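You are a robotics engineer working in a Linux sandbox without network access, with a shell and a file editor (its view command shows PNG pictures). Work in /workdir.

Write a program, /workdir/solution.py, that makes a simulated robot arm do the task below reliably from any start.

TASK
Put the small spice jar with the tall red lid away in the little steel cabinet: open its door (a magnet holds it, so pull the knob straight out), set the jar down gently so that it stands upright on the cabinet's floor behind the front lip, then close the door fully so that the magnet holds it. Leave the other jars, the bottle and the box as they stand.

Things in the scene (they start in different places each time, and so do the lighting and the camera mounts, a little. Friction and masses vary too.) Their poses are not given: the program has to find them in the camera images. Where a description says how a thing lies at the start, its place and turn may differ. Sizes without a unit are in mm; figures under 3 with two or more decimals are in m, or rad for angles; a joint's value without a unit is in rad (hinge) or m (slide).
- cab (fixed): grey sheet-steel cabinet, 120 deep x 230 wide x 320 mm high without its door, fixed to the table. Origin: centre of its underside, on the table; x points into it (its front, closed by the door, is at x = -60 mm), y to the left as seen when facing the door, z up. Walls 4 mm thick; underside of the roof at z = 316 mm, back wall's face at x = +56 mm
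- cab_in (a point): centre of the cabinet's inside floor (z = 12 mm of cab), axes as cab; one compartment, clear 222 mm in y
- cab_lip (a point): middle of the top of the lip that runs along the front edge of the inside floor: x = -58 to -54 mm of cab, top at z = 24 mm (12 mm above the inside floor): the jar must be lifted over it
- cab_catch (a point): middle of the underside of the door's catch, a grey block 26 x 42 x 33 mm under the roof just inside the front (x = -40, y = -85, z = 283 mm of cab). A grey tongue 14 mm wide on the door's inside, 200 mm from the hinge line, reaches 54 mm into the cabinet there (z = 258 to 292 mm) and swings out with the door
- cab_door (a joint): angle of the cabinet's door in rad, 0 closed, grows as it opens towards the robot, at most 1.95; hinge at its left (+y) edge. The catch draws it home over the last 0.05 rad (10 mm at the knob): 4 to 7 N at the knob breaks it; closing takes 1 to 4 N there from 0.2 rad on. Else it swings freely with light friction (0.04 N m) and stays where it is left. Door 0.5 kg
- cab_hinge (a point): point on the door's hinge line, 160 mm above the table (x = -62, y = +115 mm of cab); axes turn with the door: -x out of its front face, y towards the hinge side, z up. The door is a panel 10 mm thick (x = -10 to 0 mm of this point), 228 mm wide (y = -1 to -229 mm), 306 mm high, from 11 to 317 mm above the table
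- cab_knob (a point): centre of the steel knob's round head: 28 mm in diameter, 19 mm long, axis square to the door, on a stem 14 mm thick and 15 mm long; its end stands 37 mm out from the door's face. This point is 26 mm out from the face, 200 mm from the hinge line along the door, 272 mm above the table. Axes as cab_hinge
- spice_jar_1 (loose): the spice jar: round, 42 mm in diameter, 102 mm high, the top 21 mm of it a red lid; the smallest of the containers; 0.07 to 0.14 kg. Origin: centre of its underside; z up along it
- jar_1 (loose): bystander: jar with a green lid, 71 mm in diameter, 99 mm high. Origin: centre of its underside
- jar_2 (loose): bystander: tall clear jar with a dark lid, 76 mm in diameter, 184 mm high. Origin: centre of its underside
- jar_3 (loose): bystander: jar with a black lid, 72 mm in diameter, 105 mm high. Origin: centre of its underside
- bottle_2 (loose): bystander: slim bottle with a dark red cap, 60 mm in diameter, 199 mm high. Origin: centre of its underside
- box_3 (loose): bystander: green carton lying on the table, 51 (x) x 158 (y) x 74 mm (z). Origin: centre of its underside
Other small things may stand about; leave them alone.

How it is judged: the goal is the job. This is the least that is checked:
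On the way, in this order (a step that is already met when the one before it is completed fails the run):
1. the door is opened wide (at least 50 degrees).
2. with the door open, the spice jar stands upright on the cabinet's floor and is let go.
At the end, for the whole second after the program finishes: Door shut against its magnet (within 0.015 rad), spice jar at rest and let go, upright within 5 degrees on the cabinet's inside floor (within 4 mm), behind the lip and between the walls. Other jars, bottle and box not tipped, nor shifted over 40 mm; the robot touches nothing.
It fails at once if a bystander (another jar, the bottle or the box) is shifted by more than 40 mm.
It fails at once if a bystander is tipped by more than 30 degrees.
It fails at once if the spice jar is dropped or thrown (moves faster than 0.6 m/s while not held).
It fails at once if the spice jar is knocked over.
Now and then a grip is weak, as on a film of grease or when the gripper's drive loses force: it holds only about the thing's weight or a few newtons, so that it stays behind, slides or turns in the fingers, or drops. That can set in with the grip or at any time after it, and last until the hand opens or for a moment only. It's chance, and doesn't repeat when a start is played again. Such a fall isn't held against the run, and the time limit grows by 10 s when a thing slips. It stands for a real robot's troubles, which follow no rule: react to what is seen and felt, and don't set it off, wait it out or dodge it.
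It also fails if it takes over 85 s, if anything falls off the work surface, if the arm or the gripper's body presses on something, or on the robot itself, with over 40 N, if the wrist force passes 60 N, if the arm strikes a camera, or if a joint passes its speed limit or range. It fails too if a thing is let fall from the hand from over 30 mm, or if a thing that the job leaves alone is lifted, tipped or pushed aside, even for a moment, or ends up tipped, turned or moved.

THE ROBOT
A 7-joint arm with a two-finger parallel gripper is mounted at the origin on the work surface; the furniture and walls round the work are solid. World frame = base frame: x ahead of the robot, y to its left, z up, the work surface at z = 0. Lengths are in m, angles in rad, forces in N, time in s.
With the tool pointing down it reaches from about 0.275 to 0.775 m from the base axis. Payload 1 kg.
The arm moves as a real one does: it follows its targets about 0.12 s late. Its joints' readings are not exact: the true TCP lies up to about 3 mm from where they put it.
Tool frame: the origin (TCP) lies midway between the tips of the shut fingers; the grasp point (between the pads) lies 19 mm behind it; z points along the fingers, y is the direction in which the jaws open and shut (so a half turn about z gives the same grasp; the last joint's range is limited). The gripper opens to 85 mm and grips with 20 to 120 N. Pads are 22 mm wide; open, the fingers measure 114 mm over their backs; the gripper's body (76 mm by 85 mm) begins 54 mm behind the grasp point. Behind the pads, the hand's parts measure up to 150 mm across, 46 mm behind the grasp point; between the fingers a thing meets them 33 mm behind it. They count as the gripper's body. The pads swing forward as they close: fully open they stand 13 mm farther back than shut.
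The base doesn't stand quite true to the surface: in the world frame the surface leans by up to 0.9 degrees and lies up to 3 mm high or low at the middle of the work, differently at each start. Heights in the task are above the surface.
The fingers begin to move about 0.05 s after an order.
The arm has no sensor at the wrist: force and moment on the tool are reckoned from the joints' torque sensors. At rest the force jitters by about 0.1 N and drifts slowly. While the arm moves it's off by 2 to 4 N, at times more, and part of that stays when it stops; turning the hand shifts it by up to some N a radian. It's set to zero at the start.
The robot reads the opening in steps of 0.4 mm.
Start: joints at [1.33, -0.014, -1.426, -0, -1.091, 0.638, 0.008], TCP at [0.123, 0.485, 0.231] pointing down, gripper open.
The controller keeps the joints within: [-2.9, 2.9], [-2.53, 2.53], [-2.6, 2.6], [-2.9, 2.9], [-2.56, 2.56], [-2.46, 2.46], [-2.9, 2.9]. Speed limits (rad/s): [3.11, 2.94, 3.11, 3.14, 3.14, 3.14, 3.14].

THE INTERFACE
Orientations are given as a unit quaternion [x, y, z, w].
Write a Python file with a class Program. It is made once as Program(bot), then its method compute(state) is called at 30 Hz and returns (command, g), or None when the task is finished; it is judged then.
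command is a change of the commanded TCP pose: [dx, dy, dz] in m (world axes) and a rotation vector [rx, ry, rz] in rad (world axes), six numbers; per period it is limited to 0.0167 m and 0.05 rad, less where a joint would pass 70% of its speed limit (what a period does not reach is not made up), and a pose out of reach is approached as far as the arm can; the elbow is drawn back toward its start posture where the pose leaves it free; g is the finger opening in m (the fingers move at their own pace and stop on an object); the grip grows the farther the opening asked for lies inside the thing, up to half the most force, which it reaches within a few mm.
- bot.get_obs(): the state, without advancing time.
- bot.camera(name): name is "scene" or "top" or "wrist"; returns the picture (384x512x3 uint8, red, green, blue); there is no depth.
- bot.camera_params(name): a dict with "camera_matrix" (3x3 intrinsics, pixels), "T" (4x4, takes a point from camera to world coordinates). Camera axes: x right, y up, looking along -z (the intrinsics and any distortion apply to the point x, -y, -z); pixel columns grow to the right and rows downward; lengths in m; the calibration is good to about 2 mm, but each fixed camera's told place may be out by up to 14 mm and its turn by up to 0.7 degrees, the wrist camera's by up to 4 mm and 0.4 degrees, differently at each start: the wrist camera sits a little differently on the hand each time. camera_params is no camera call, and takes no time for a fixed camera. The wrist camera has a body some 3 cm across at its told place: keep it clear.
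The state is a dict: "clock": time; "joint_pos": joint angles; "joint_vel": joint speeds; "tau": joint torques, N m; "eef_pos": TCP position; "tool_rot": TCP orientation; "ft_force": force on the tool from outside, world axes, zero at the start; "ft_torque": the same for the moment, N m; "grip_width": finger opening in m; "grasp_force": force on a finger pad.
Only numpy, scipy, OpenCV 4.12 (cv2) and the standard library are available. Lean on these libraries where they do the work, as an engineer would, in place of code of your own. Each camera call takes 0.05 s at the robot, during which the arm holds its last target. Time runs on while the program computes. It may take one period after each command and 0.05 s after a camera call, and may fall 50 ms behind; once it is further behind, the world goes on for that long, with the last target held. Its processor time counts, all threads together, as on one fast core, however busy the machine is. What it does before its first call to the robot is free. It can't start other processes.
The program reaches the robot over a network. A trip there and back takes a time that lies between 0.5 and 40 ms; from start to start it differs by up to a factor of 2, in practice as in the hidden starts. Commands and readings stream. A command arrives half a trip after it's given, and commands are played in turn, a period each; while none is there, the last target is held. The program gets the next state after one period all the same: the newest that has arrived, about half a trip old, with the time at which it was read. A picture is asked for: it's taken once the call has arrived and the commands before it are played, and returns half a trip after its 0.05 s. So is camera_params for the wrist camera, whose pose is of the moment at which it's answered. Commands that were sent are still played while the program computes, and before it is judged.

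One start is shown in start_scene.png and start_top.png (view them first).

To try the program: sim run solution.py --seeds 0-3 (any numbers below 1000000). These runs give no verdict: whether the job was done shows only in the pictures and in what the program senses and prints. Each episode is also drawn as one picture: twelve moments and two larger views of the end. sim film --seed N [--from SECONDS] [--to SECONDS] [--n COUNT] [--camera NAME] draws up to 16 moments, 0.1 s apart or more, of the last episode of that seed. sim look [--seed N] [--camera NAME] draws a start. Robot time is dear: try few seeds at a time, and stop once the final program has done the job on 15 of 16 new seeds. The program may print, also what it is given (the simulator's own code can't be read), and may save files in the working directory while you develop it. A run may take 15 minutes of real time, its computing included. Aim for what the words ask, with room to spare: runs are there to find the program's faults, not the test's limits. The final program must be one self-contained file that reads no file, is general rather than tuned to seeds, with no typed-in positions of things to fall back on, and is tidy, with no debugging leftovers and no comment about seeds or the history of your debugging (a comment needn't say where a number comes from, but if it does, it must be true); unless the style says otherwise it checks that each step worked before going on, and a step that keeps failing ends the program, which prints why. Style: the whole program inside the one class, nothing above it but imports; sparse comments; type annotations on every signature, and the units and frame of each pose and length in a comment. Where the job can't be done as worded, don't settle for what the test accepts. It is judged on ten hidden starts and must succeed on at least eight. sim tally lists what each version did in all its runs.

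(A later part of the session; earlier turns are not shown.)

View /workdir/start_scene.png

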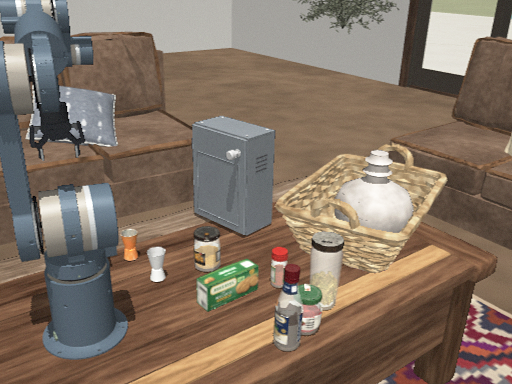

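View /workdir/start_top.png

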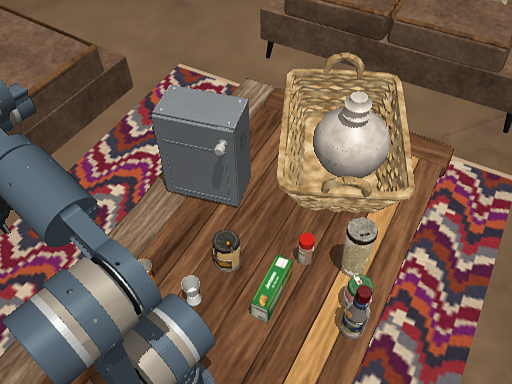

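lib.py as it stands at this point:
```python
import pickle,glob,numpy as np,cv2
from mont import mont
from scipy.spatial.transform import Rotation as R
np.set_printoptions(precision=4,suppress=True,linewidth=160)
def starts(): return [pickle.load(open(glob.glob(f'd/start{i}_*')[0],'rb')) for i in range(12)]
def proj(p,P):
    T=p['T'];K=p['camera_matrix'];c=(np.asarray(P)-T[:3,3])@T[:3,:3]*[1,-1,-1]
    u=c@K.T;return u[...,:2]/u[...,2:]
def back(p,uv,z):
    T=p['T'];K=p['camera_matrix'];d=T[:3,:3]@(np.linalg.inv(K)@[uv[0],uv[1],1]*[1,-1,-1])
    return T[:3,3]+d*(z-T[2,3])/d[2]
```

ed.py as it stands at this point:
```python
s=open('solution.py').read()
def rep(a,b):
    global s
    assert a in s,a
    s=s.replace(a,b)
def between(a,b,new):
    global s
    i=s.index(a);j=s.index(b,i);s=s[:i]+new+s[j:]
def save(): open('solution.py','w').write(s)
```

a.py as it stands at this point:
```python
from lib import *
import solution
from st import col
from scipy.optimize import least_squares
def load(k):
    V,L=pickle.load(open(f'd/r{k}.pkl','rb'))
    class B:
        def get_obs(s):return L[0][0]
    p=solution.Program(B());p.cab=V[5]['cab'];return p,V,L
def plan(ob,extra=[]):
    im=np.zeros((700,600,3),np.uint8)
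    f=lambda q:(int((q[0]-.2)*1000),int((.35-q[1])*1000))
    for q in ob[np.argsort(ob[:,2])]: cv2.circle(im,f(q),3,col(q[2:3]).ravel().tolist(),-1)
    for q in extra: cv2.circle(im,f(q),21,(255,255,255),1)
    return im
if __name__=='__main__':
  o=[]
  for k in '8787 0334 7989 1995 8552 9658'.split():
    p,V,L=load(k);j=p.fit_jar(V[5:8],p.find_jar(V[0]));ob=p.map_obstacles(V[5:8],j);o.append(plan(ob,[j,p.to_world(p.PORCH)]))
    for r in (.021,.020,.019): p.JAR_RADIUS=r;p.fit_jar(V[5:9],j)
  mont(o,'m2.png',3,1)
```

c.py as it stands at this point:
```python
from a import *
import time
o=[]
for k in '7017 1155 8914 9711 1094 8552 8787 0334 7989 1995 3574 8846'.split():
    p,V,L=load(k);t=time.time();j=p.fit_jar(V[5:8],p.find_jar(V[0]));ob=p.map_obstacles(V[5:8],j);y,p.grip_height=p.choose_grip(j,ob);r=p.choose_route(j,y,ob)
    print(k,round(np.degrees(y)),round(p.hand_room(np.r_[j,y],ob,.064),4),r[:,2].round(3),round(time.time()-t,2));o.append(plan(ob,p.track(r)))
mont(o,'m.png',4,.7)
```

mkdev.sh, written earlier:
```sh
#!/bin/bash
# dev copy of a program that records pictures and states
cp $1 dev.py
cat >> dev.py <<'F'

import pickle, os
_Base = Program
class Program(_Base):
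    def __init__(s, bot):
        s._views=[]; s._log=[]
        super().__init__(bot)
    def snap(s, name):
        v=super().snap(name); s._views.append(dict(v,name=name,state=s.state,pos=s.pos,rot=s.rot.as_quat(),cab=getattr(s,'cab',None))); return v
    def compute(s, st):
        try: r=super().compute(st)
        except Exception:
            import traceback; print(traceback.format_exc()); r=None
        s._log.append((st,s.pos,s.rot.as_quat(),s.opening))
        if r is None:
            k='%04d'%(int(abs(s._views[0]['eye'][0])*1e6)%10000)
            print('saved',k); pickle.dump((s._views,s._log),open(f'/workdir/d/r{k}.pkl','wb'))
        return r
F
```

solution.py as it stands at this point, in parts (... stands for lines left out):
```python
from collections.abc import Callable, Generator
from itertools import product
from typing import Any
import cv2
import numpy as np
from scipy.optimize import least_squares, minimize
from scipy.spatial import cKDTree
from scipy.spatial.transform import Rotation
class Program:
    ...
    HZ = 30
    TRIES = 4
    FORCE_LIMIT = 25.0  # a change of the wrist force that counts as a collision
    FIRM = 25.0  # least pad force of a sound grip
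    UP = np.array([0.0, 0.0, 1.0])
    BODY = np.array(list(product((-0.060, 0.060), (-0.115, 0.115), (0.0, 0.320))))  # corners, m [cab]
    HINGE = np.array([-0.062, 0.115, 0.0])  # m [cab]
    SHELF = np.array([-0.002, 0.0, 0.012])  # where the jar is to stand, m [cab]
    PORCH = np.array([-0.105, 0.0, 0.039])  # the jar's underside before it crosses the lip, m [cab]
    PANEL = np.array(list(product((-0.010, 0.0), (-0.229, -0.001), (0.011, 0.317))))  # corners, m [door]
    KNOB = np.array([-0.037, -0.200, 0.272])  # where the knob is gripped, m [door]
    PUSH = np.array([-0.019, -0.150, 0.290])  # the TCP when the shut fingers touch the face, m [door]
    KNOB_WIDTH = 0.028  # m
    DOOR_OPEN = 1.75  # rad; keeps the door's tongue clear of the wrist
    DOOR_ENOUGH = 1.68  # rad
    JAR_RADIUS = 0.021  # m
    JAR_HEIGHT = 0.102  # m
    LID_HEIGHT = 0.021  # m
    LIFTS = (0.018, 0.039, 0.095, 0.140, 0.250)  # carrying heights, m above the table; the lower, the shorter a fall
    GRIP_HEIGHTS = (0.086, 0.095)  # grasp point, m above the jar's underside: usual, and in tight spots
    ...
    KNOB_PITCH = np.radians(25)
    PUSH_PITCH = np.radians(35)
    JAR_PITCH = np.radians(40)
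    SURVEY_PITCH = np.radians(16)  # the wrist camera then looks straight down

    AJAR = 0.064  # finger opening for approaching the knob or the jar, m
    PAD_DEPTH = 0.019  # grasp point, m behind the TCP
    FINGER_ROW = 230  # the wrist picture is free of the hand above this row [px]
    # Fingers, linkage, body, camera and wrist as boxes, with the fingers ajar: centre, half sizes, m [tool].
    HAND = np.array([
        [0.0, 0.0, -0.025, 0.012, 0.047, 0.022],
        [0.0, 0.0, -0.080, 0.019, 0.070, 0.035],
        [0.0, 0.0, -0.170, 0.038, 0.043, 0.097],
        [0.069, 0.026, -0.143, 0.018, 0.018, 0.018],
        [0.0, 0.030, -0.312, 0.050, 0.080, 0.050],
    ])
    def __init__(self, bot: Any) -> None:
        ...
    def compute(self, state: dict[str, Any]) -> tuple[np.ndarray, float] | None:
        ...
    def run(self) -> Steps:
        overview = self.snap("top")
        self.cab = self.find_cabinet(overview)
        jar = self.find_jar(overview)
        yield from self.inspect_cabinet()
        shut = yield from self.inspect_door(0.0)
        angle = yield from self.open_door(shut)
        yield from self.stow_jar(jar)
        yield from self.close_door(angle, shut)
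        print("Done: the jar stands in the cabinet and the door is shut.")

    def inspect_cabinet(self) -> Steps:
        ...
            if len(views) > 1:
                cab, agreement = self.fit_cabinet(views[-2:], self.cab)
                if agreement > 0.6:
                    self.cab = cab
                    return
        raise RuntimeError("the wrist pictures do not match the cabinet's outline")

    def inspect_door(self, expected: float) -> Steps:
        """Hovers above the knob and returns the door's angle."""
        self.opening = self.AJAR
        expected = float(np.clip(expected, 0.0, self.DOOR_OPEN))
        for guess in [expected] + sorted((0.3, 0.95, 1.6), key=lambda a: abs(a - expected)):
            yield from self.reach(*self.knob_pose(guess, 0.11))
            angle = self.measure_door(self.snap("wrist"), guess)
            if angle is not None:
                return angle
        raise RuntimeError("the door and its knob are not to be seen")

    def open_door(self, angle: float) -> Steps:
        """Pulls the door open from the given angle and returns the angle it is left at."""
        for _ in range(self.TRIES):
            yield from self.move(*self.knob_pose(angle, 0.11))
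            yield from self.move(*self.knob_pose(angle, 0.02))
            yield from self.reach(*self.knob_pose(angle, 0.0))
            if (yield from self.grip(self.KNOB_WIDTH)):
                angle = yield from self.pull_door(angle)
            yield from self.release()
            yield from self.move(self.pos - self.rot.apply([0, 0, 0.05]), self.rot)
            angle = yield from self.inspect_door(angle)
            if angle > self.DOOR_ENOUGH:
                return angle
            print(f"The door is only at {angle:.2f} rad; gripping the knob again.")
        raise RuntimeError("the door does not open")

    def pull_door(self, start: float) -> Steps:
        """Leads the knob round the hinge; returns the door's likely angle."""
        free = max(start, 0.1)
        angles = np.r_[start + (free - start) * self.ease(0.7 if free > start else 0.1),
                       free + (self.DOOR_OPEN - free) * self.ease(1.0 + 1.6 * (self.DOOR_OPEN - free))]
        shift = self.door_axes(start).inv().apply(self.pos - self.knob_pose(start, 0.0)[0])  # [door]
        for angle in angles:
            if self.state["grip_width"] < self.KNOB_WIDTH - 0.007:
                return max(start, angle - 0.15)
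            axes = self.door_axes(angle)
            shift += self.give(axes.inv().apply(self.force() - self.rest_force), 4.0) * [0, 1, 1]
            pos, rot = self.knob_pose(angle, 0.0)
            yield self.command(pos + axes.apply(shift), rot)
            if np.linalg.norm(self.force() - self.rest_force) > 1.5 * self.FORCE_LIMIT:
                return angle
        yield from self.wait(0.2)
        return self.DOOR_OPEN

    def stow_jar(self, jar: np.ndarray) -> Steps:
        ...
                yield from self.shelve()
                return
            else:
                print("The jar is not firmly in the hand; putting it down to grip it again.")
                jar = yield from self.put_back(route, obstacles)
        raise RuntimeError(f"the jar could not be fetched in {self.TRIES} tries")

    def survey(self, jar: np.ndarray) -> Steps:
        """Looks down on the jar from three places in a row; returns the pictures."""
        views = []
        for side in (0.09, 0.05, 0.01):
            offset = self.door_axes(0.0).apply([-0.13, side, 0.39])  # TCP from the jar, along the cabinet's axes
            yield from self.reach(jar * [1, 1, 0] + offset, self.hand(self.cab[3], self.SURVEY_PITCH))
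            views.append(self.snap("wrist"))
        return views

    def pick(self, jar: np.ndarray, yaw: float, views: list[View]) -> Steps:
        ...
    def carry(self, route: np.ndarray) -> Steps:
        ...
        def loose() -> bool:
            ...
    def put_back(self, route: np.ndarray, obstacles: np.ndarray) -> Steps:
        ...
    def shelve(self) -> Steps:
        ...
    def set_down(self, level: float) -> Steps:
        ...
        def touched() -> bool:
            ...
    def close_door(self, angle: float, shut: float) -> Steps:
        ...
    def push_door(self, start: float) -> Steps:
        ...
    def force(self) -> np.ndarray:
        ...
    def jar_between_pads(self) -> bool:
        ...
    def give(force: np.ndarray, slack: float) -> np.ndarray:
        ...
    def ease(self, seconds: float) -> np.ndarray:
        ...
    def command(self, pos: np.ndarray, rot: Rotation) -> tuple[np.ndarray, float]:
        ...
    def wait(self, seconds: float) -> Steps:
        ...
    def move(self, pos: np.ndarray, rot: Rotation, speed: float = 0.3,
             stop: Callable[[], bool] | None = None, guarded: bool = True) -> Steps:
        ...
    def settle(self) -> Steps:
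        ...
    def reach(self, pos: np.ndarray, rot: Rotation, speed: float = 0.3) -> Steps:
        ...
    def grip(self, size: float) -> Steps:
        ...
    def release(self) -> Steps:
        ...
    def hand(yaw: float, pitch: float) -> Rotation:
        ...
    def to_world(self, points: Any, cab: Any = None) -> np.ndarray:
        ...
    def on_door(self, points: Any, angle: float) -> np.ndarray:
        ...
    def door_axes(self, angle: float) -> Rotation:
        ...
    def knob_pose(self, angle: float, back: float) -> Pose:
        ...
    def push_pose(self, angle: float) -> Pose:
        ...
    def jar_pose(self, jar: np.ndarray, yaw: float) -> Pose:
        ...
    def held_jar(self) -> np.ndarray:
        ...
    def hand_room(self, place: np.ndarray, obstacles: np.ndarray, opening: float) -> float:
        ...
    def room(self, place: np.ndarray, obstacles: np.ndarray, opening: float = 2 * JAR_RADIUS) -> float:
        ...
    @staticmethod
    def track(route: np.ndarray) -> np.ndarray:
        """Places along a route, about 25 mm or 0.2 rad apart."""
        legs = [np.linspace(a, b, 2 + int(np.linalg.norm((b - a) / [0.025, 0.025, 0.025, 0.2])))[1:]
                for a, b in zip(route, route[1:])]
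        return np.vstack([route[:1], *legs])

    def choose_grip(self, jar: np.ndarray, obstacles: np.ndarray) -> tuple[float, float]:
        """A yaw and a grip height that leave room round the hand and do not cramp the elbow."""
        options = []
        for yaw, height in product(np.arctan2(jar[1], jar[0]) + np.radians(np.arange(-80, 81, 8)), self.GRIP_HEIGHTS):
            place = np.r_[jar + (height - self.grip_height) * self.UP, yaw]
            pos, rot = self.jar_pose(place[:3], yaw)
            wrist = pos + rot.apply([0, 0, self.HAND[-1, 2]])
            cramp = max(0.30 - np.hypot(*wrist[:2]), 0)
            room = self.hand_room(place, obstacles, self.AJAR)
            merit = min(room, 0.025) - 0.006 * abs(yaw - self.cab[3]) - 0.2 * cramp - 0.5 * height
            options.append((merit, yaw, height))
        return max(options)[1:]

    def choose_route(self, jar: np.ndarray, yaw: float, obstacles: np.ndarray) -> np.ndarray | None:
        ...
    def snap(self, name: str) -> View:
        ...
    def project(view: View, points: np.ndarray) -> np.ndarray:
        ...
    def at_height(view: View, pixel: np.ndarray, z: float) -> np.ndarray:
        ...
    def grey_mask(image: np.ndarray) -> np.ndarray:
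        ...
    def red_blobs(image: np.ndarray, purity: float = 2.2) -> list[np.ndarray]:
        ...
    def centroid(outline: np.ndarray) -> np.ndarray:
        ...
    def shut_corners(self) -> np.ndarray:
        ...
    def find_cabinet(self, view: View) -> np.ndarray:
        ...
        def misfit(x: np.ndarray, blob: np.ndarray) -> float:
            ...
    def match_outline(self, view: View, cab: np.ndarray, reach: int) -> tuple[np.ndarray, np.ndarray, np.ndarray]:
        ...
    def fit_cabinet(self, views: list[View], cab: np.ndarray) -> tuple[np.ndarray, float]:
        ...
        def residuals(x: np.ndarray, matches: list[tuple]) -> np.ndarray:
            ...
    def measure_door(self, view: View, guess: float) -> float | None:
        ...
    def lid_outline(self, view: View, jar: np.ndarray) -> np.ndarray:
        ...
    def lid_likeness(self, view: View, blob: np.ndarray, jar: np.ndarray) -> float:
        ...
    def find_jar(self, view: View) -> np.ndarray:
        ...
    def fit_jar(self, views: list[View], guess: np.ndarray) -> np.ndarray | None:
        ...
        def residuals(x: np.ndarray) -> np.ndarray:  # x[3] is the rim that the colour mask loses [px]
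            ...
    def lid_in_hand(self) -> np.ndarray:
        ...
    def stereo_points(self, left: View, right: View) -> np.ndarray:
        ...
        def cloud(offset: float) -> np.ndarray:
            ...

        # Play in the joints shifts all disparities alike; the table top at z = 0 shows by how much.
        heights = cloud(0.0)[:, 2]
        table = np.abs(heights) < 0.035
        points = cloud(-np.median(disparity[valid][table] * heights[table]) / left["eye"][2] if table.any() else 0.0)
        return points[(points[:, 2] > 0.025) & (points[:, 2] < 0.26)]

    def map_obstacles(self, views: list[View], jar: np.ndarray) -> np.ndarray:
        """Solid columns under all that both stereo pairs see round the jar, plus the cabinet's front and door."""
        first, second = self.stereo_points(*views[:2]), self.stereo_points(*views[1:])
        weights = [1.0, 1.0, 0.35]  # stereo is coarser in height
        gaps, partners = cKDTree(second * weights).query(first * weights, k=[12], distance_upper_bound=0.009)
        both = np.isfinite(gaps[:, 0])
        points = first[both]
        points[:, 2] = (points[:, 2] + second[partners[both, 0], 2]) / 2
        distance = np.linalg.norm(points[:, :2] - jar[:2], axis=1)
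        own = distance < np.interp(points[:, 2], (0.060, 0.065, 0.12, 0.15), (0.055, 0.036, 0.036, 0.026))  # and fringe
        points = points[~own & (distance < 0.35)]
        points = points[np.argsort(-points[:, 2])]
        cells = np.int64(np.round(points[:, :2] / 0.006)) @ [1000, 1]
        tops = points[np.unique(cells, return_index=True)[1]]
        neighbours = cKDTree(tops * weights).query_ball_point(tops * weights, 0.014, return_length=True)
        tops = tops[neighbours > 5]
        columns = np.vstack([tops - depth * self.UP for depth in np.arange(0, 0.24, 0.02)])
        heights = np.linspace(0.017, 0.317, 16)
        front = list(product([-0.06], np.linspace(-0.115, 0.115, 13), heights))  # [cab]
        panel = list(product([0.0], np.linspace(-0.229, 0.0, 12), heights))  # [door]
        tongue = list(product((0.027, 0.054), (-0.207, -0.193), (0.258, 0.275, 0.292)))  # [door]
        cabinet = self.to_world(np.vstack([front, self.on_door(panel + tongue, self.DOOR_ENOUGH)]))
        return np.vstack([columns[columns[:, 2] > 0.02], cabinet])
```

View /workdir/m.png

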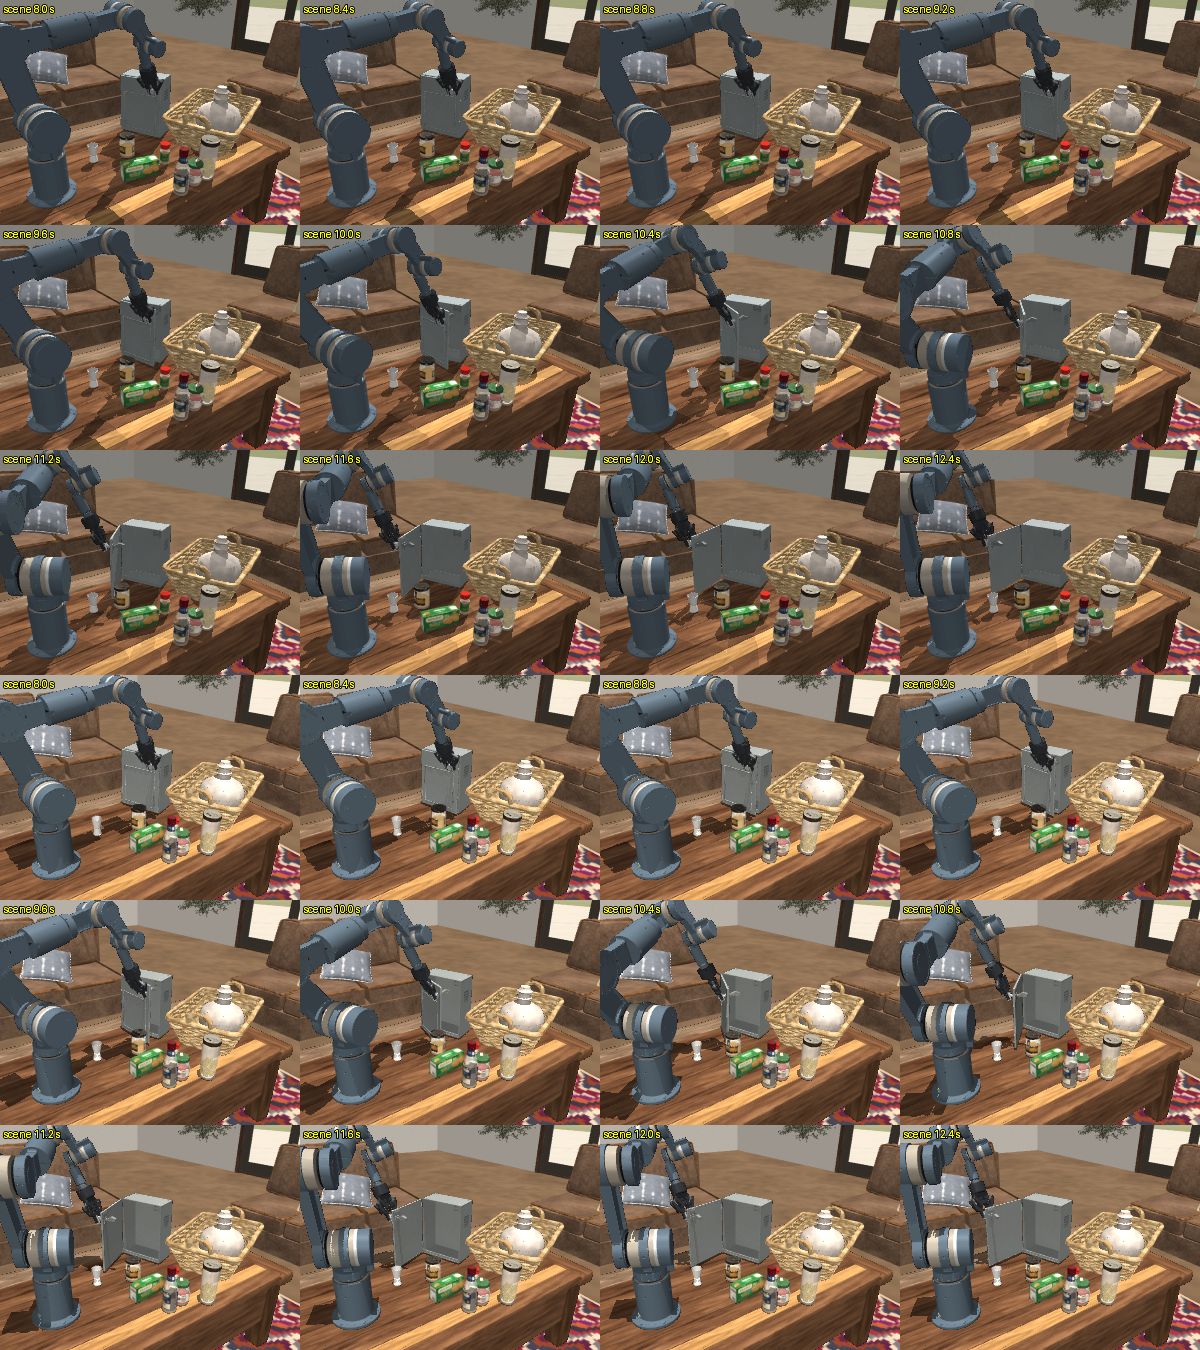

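```bash
cd /workdir; cat > probe3.py <<'E'
import pickle
class Program:
    def __init__(s,bot):
        d={'obs':bot.get_obs()}
        for c in ('top','scene'):
            d[c]=bot.camera(c); d[c+'_p']=bot.camera_params(c)
        k='%04d'%(int(abs(d['top_p']['T'][0,3])*1e6)%10000)
        pickle.dump(d,open(f'/workdir/d/p{k}.pkl','wb'));print('key',k)
    def compute(s,st): return None
E
sim run probe3.py --seeds 300-315 | grep -e key -e "^seed.*ran" | paste - - | awk '{print $2,$NF}' > keys.txt; cat > g.py <<'E'
from lib import *
import solution
class B:
    def __init__(s,d):s.d=d
    def get_obs(s):return s.d['obs']
    def camera(s,n):return s.d[n]
    def camera_params(s,n):return s.d[n+'_p']
items=[(l.split()[0],pickle.load(open(f'd/p{l.split()[1]}.pkl','rb'))) for l in open('keys.txt')]+[(f's{i}',d) for i,d in enumerate(starts())]
o=[]
for name,d in items:
    p=solution.Program(B(d));v=p.snap('top');c=p.find_cabinet(v)
    p.FINGER_ROW=380
    xs,ys=np.meshgrid(np.arange(-.42,-.12,.001),np.arange(.1,-.2,-.001))
    uv=np.float32(p.project(v,p.to_world(np.c_[xs.ravel(),ys.ravel(),0*xs.ravel()+.105],c))).reshape(*xs.shape,2)
    im=cv2.remap(v['image'],uv,None,cv2.INTER_CUBIC);h=cv2.cvtColor(cv2.GaussianBlur(im,(5,5),0),cv2.COLOR_RGB2HSV)
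    m=np.float32((h[...,1]<90)&(h[...,2]<130));k=np.zeros((71,71),np.float32);cv2.circle(k,(35,35),32,1,-1)
    s=cv2.filter2D(m,-1,k);s[:60]=0;s[:,:30]=0;s[:,240:]=0;s=cv2.GaussianBlur(s,(0,0),3);i,j=np.unravel_index(s.argmax(),s.shape)
    q=np.array([xs[i,j],ys[i,j]])-p.HINGE[:2];r=np.hypot(*q);th=np.arctan2(-q[0],-q[1])
    gap=r-.036-.2292;t0=th-.044-np.arccos(min(1,(r*r+.2292**2-.036**2)/(2*r*.2292)))
    print(name,'gap mm %.0f'%(gap*1e3),'dir %.0f'%np.degrees(th),'first contact %.0f'%np.degrees(t0) if gap<0 else '')
    im=im[...,::-1].copy();cv2.circle(im,(j,i),36,(0,255,0),1);cv2.circle(im,(358,-15),229,(0,255,255),1);cv2.putText(im,name,(5,290),0,.7,(255,255,255),2);o.append(im)
mont(o,'m.png',7,.9)
E
python3 g.py
```

View /workdir/m.png

```text
300: gap mm 70 dir 44 
301: gap mm -7 dir 54 first contact 46
302: gap mm 90 dir 53 
303: gap mm 122 dir 42 
304: gap mm 78 dir 47 
305: gap mm 29 dir 44 
306: gap mm 19 dir 50 
307: gap mm 79 dir 55 
308: gap mm 40 dir 45 
309: gap mm -2 dir 37 first contact 32
310: gap mm 125 dir 49 
311: gap mm 71 dir 47 
312: gap mm 37 dir 40 
313: gap mm 20 dir 46 
314: gap mm 37 dir 58 
315: gap mm 23 dir 44 
s0 gap mm 26 dir 57 
s1 gap mm 43 dir 54 
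s2 gap mm 75 dir 55 
s3 gap mm 39 dir 34 
s4 gap mm 20 dir 40 
s5 gap mm 70 dir 54 
s6 gap mm 62 dir 53 
s7 gap mm 128 dir 46 
s8 gap mm 27 dir 59 
s9 gap mm 95 dir 43 
s10 gap mm 23 dir 44 
s11 gap mm 43 dir 28
```

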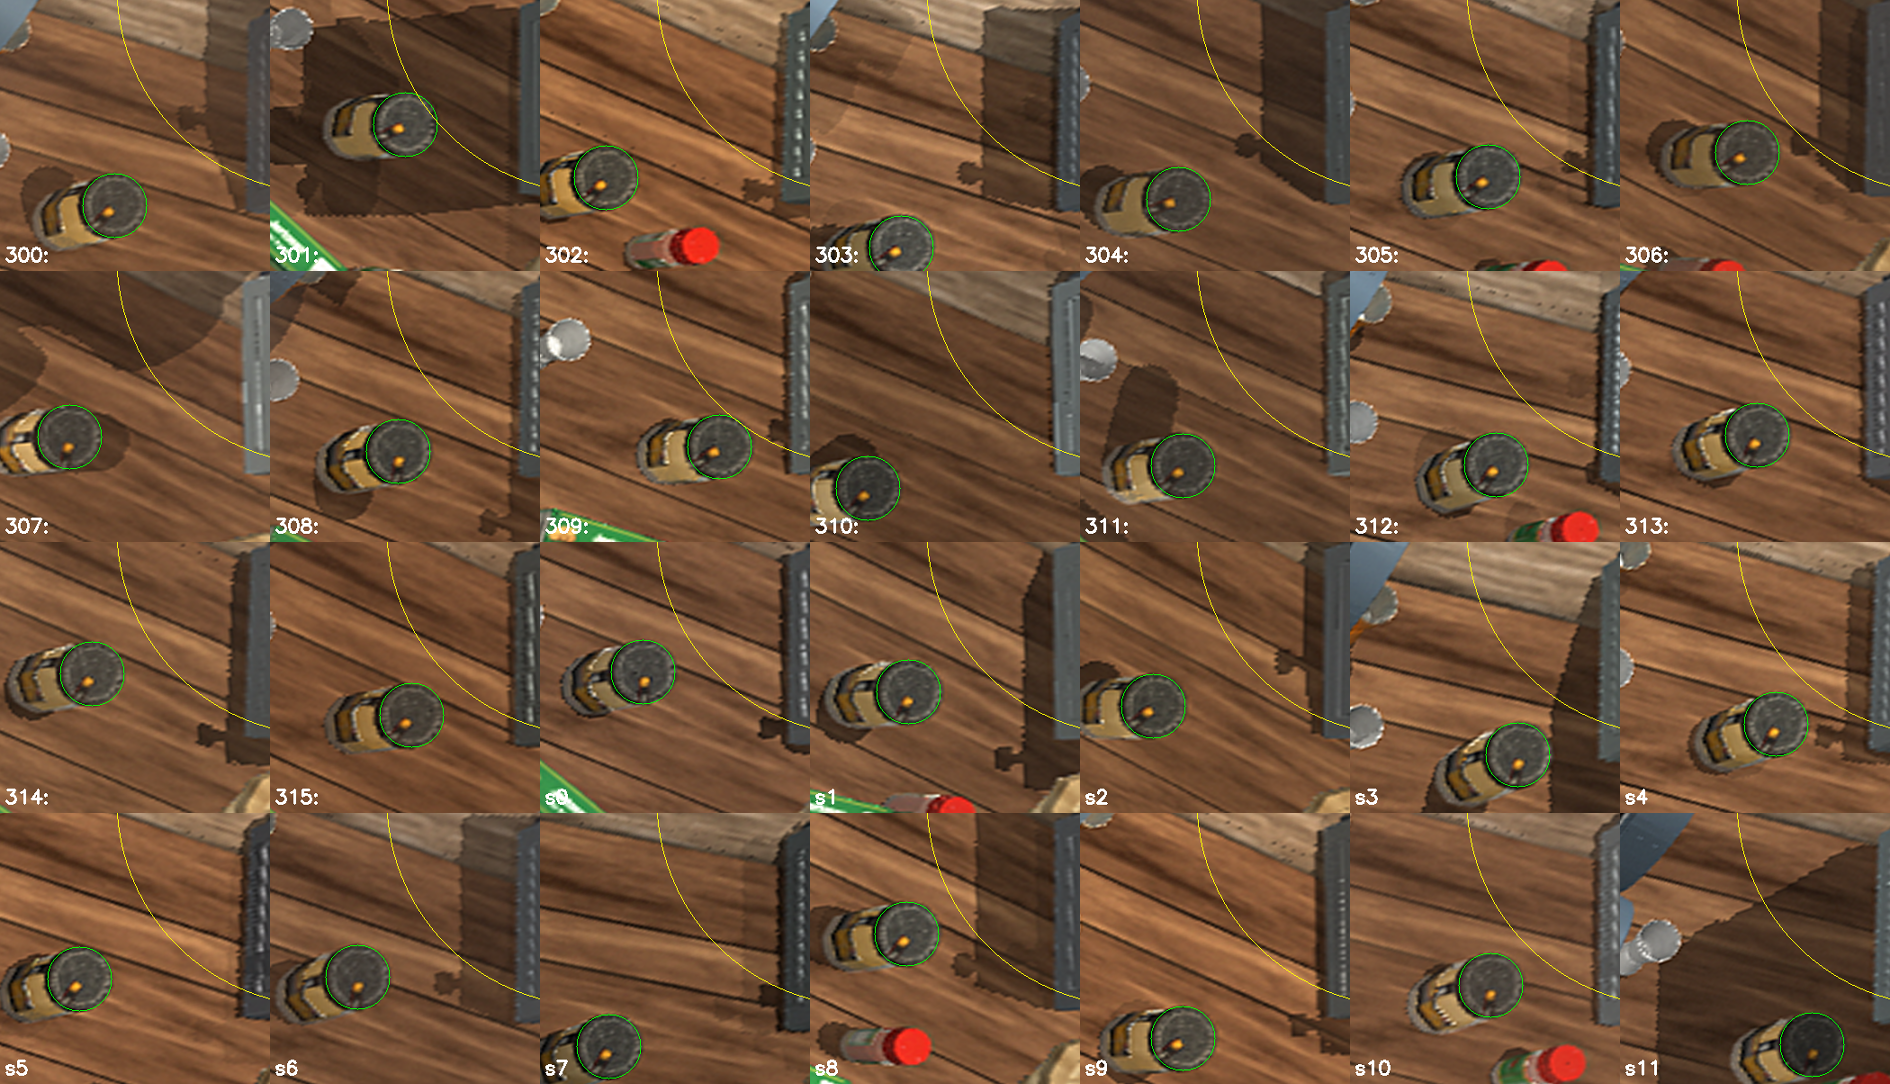

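```bash
cd /workdir; cp solution.py v_before_arc.py; python3 - <<'E'
from ed import *
between("    def map_obstacles","        columns = np.vstack",'''    def surface_points(self, views: list[View]) -> np.ndarray:
        """The points above the table on which both stereo pairs of a survey agree."""
        first, second = self.stereo_points(*views[:2]), self.stereo_points(*views[1:])
        tree = cKDTree(second * self.STEREO_WEIGHTS)
        gaps, partners = tree.query(first * self.STEREO_WEIGHTS, k=[12], distance_upper_bound=0.009)
        both = np.isfinite(gaps[:, 0])
        return np.c_[first[both, :2], (first[both, 2] + second[partners[both, 0], 2]) / 2]

    def tops(self, points: np.ndarray) -> np.ndarray:
        """The highest point in each 6 mm cell of the table, without lone specks."""
        points = points[np.argsort(-points[:, 2])]
        cells = np.int64(np.round(points[:, :2] / 0.006)) @ [1000, 1]
        tops = points[np.unique(cells, return_index=True)[1]]
        scaled = tops * self.STEREO_WEIGHTS
        return tops[cKDTree(scaled).query_ball_point(scaled, 0.014, return_length=True) > 5]

    def map_obstacles(self, views: list[View], jar: np.ndarray) -> np.ndarray:
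        """Solid columns under all that stands round the jar, plus the cabinet's front and door."""
        points = self.surface_points(views)
        distance = np.linalg.norm(points[:, :2] - jar[:2], axis=1)
        own = distance < np.interp(points[:, 2], (0.060, 0.065, 0.12, 0.15), (0.055, 0.036, 0.036, 0.026))  # and fringe
        tops = self.tops(points[~own & (distance < 0.35)])
''')
rep("    # Fingers, linkage","    STEREO_WEIGHTS = np.array([1.0, 1.0, 0.35])  # for distances between stereo points, which are coarser in z\n    # Fingers, linkage")
rep("""        shut = yield from self.inspect_door(0.0)
""","""        yield from self.inspect_swing()
        shut = yield from self.inspect_door(0.0)
""")
rep("    def inspect_door(",'''    def inspect_swing(self) -> Steps:
        views = yield from self.survey(self.to_world([-0.15, -0.07, 0.0]))
        raise RuntimeError("probe")

    def inspect_door(''')
rep('"""Looks down on the jar from three places in a row; returns the pictures."""','"""Looks down on a spot of the table from three places in a row; returns the pictures."""')
rep("def survey(self, jar: np.ndarray)","def survey(self, spot: np.ndarray)")
rep("self.reach(jar * [1, 1, 0] + offset","self.reach(spot * [1, 1, 0] + offset")
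rep("# TCP from the jar,","# TCP from the spot,")
save()
E
./mkdev.sh solution.py; sim run dev.py --seeds 301,309,306,313,315,11 | grep -e saved -e "^seed.*ran" -e peaks | paste - - - | tee o.txt | cut -c1-220
```

```text
seed 301: ran (8.66 s)	  peaks (forces smoothed over 0.04 s; joint_speed as a share of its limit): {'wrist_N': 1.01, 'joint_speed': 0.41}	    saved 0943
seed 309: ran (8.77 s)	  peaks (forces smoothed over 0.04 s; joint_speed as a share of its limit): {'wrist_N': 1.06, 'joint_speed': 0.36}	    saved 3753
seed 306: ran (8.56 s)	  peaks (forces smoothed over 0.04 s; joint_speed as a share of its limit): {'wrist_N': 1.09, 'joint_speed': 0.3}	    saved 8552
seed 313: ran (8.61 s)	  peaks (forces smoothed over 0.04 s; joint_speed as a share of its limit): {'wrist_N': 1.09, 'joint_speed': 0.3}	    saved 3220
seed 315: ran (8.46 s)	  peaks (forces smoothed over 0.04 s; joint_speed as a share of its limit): {'wrist_N': 1.04, 'joint_speed': 0.31}	    saved 9823
seed 11: ran (8.72 s)	  peaks (forces smoothed over 0.04 s; joint_speed as a share of its limit): {'wrist_N': 1.09, 'joint_speed': 0.52}	    saved 8552
```

```bash
cd /workdir; cat > c.py <<'E'
from a import *
o=[]
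for k in '0943 3753 8552 3220 9823'.split():
    p,V,L=load(k);T=p.tops(p.surface_points(V[3:6]));c=p.cab
    Rc=(R.from_rotvec([c[4],c[5],0])*R.from_euler('z',c[3]));q=Rc.inv().apply(T-c[:3])-p.HINGE
    r=np.hypot(q[:,0],q[:,1]);th=np.arctan2(-q[:,0],-q[:,1]);ok=(th>.2)&(th<1.85)&(q[:,2]<.22)
    i=np.argsort(r[ok])[:8];print(k,((r[ok][i]-.2292)*1e3).round(),np.degrees(th[ok][i]).round(),(q[ok][i,2]*1e3).round())
    v=V[4];xs,ys=np.meshgrid(np.arange(-.32,-.12,.0005),np.arange(.06,-.14,-.0005))
    for z in(.105,):
        uv=np.float32(p.project(v,p.to_world(np.c_[xs.ravel(),ys.ravel(),0*xs.ravel()+z]))).reshape(*xs.shape,2)
        im=cv2.convertScaleAbs(cv2.remap(v['image'],uv,None,cv2.INTER_CUBIC)[...,::-1].copy(),alpha=1.5)
    f=lambda a:(int((a[0]+.32)*2000),int((.06-a[1])*2000))
    cv2.circle(im,f(p.HINGE),458,(0,255,255),1)
    for a in q[ok]+p.HINGE:cv2.circle(im,f(a),1,(0,255,0) if a[2]>.07 else (255,0,0),-1)
    o.append(im)
mont(o,'m.png',3,1.5)
E
python3 c.py
```

View /workdir/m.png

```text
0943 [-215. -214. -214. -211. -211. -147.   -4.   -3.] [71. 95. 86. 93. 96. 14. 56. 53.] [202. 204. 210. 205. 201. 184. 108. 106.]
3753 [-136. -134. -133.  -10.  -10.   -8.   -7.   -7.] [12. 13. 13. 34. 35. 32. 38. 37.] [211. 211. 212.  98. 100.  92. 103. 103.]
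8552 [45. 46. 47. 48. 49. 49. 51. 52.] [27. 27. 28. 26. 25. 29. 31. 27.] [105. 108. 106. 119. 112. 100.  93. 112.]
3220 [12. 13. 16. 16. 17. 19. 19. 20.] [45. 46. 46. 45. 48. 48. 47. 45.] [ 97. 101. 104. 102. 103. 104. 104. 103.]
9823 [15. 16. 18. 21. 21. 22. 23. 25.] [44. 43. 45. 46. 45. 44. 48. 44.] [109. 110. 108. 109. 113. 115.  99. 112.]
```

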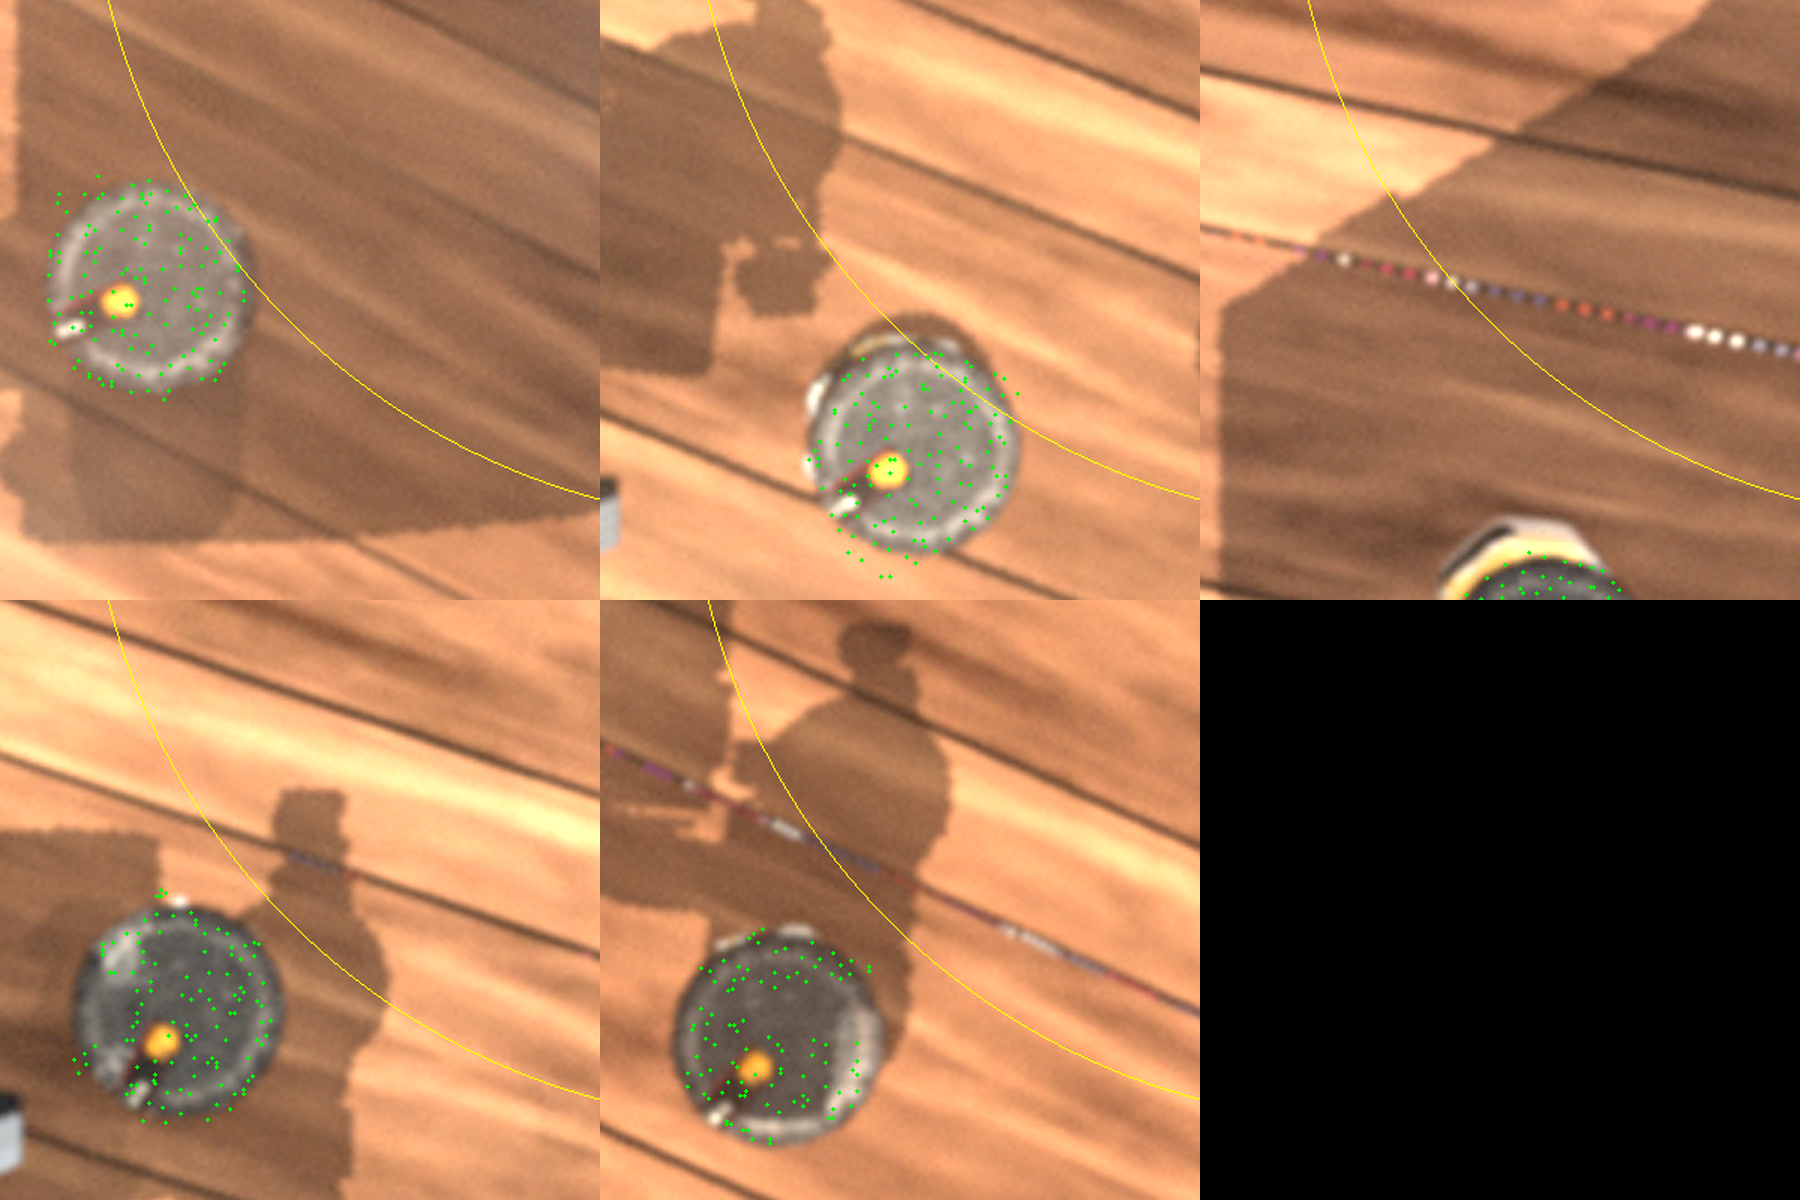

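```bash
cd /workdir; python3 - <<'E'
from ed import *
between("    def inspect_swing","    def inspect_door(",'''    def inspect_swing(self) -> Steps:
        """Makes sure that the door can open without pushing anything; returns the room it has."""
        for _ in range(2):
            views = yield from self.survey(self.to_world([-0.15, -0.07, 0.0]))
            room = self.swing_room(self.tops(self.surface_points(views)))
            if room > -0.001:
                return room
        raise RuntimeError(f"a thing stands {-1000 * room:.0f} mm inside the door's swing and would be pushed aside")

''')
rep("    def choose_grip(",'''    def swing_room(self, tops: np.ndarray) -> float:
        """How far, up to 0.05, the nearest thing stands outside the arc of the door's free edge."""
        solid = cKDTree(tops).query_ball_point(tops, 0.025, return_length=True) >= 12
        x, y, _ = self.door_axes(0.0).inv().apply(tops[solid] - self.to_world(self.HINGE)).T
        swept = (x < -0.06) & (np.arctan2(-x, -y) < self.DOOR_OPEN + 0.1)  # stereo fails on the door's blank face
        gaps = np.hypot(x, y)[swept] + self.PANEL[:, 1].min()
        return float(np.sort(np.r_[gaps, 0.05, 0.05])[1])

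    def choose_grip(''')
rep("        yield from self.inspect_swing()\n","        room = yield from self.inspect_swing()\n")
rep("self.open_door(shut)","self.open_door(shut, pace=1.6 if room > 0.01 else 3.2)")
rep("def open_door(self, angle: float)","def open_door(self, angle: float, pace: float)")
rep("self.pull_door(angle)","self.pull_door(angle, pace)")
rep("def pull_door(self, start: float)","def pull_door(self, start: float, pace: float)")
rep("Leads the knob round the hinge; returns","Leads the knob round the hinge at `pace` s/rad; returns")
rep("1.0 + 1.6 * (self.DOOR_OPEN - free)","1.0 + pace * (self.DOOR_OPEN - free)")
save()
E
cat > c.py <<'E'
from a import *
for k in '0943 3753 8552 3220 9823'.split():
    p,V,L=load(k);print(k,p.swing_room(p.tops(p.surface_points(V[3:6]))))
print(p.swing_room(p.tops(np.zeros((0,3)))))
p.stereo_points=lambda a,b:np.zeros((0,3));print(p.surface_points(V[3:6]).shape)
E
python3 c.py; awk 'length>120' solution.py; md5sum solution.py; sim run solution.py --seeds 301,309 | grep -v -e drawn -e printed:
```

```text
0943 -0.0030970942355081077
3753 -0.007968448800319272
8552 0.04578343636932333
3220 0.014321618418519783
9823 0.018024647440990527
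0.05
(0, 3)
bb1b640e01f1368c34e4a83202997252  solution.py
seed 301: ran (11.36 s, 0.24 s of it while the program computed)
  peaks (forces smoothed over 0.04 s; joint_speed as a share of its limit): {'wrist_N': 1.01, 'joint_speed': 0.41}
    Stopped: a thing stands 2 mm inside the door's swing and would be pushed aside.
seed 309: ran (11.67 s, 0.24 s of it while the program computed)
  peaks (forces smoothed over 0.04 s; joint_speed as a share of its limit): {'wrist_N': 1.06, 'joint_speed': 0.36}
    Stopped: a thing stands 8 mm inside the door's swing and would be pushed aside.
2 run
```

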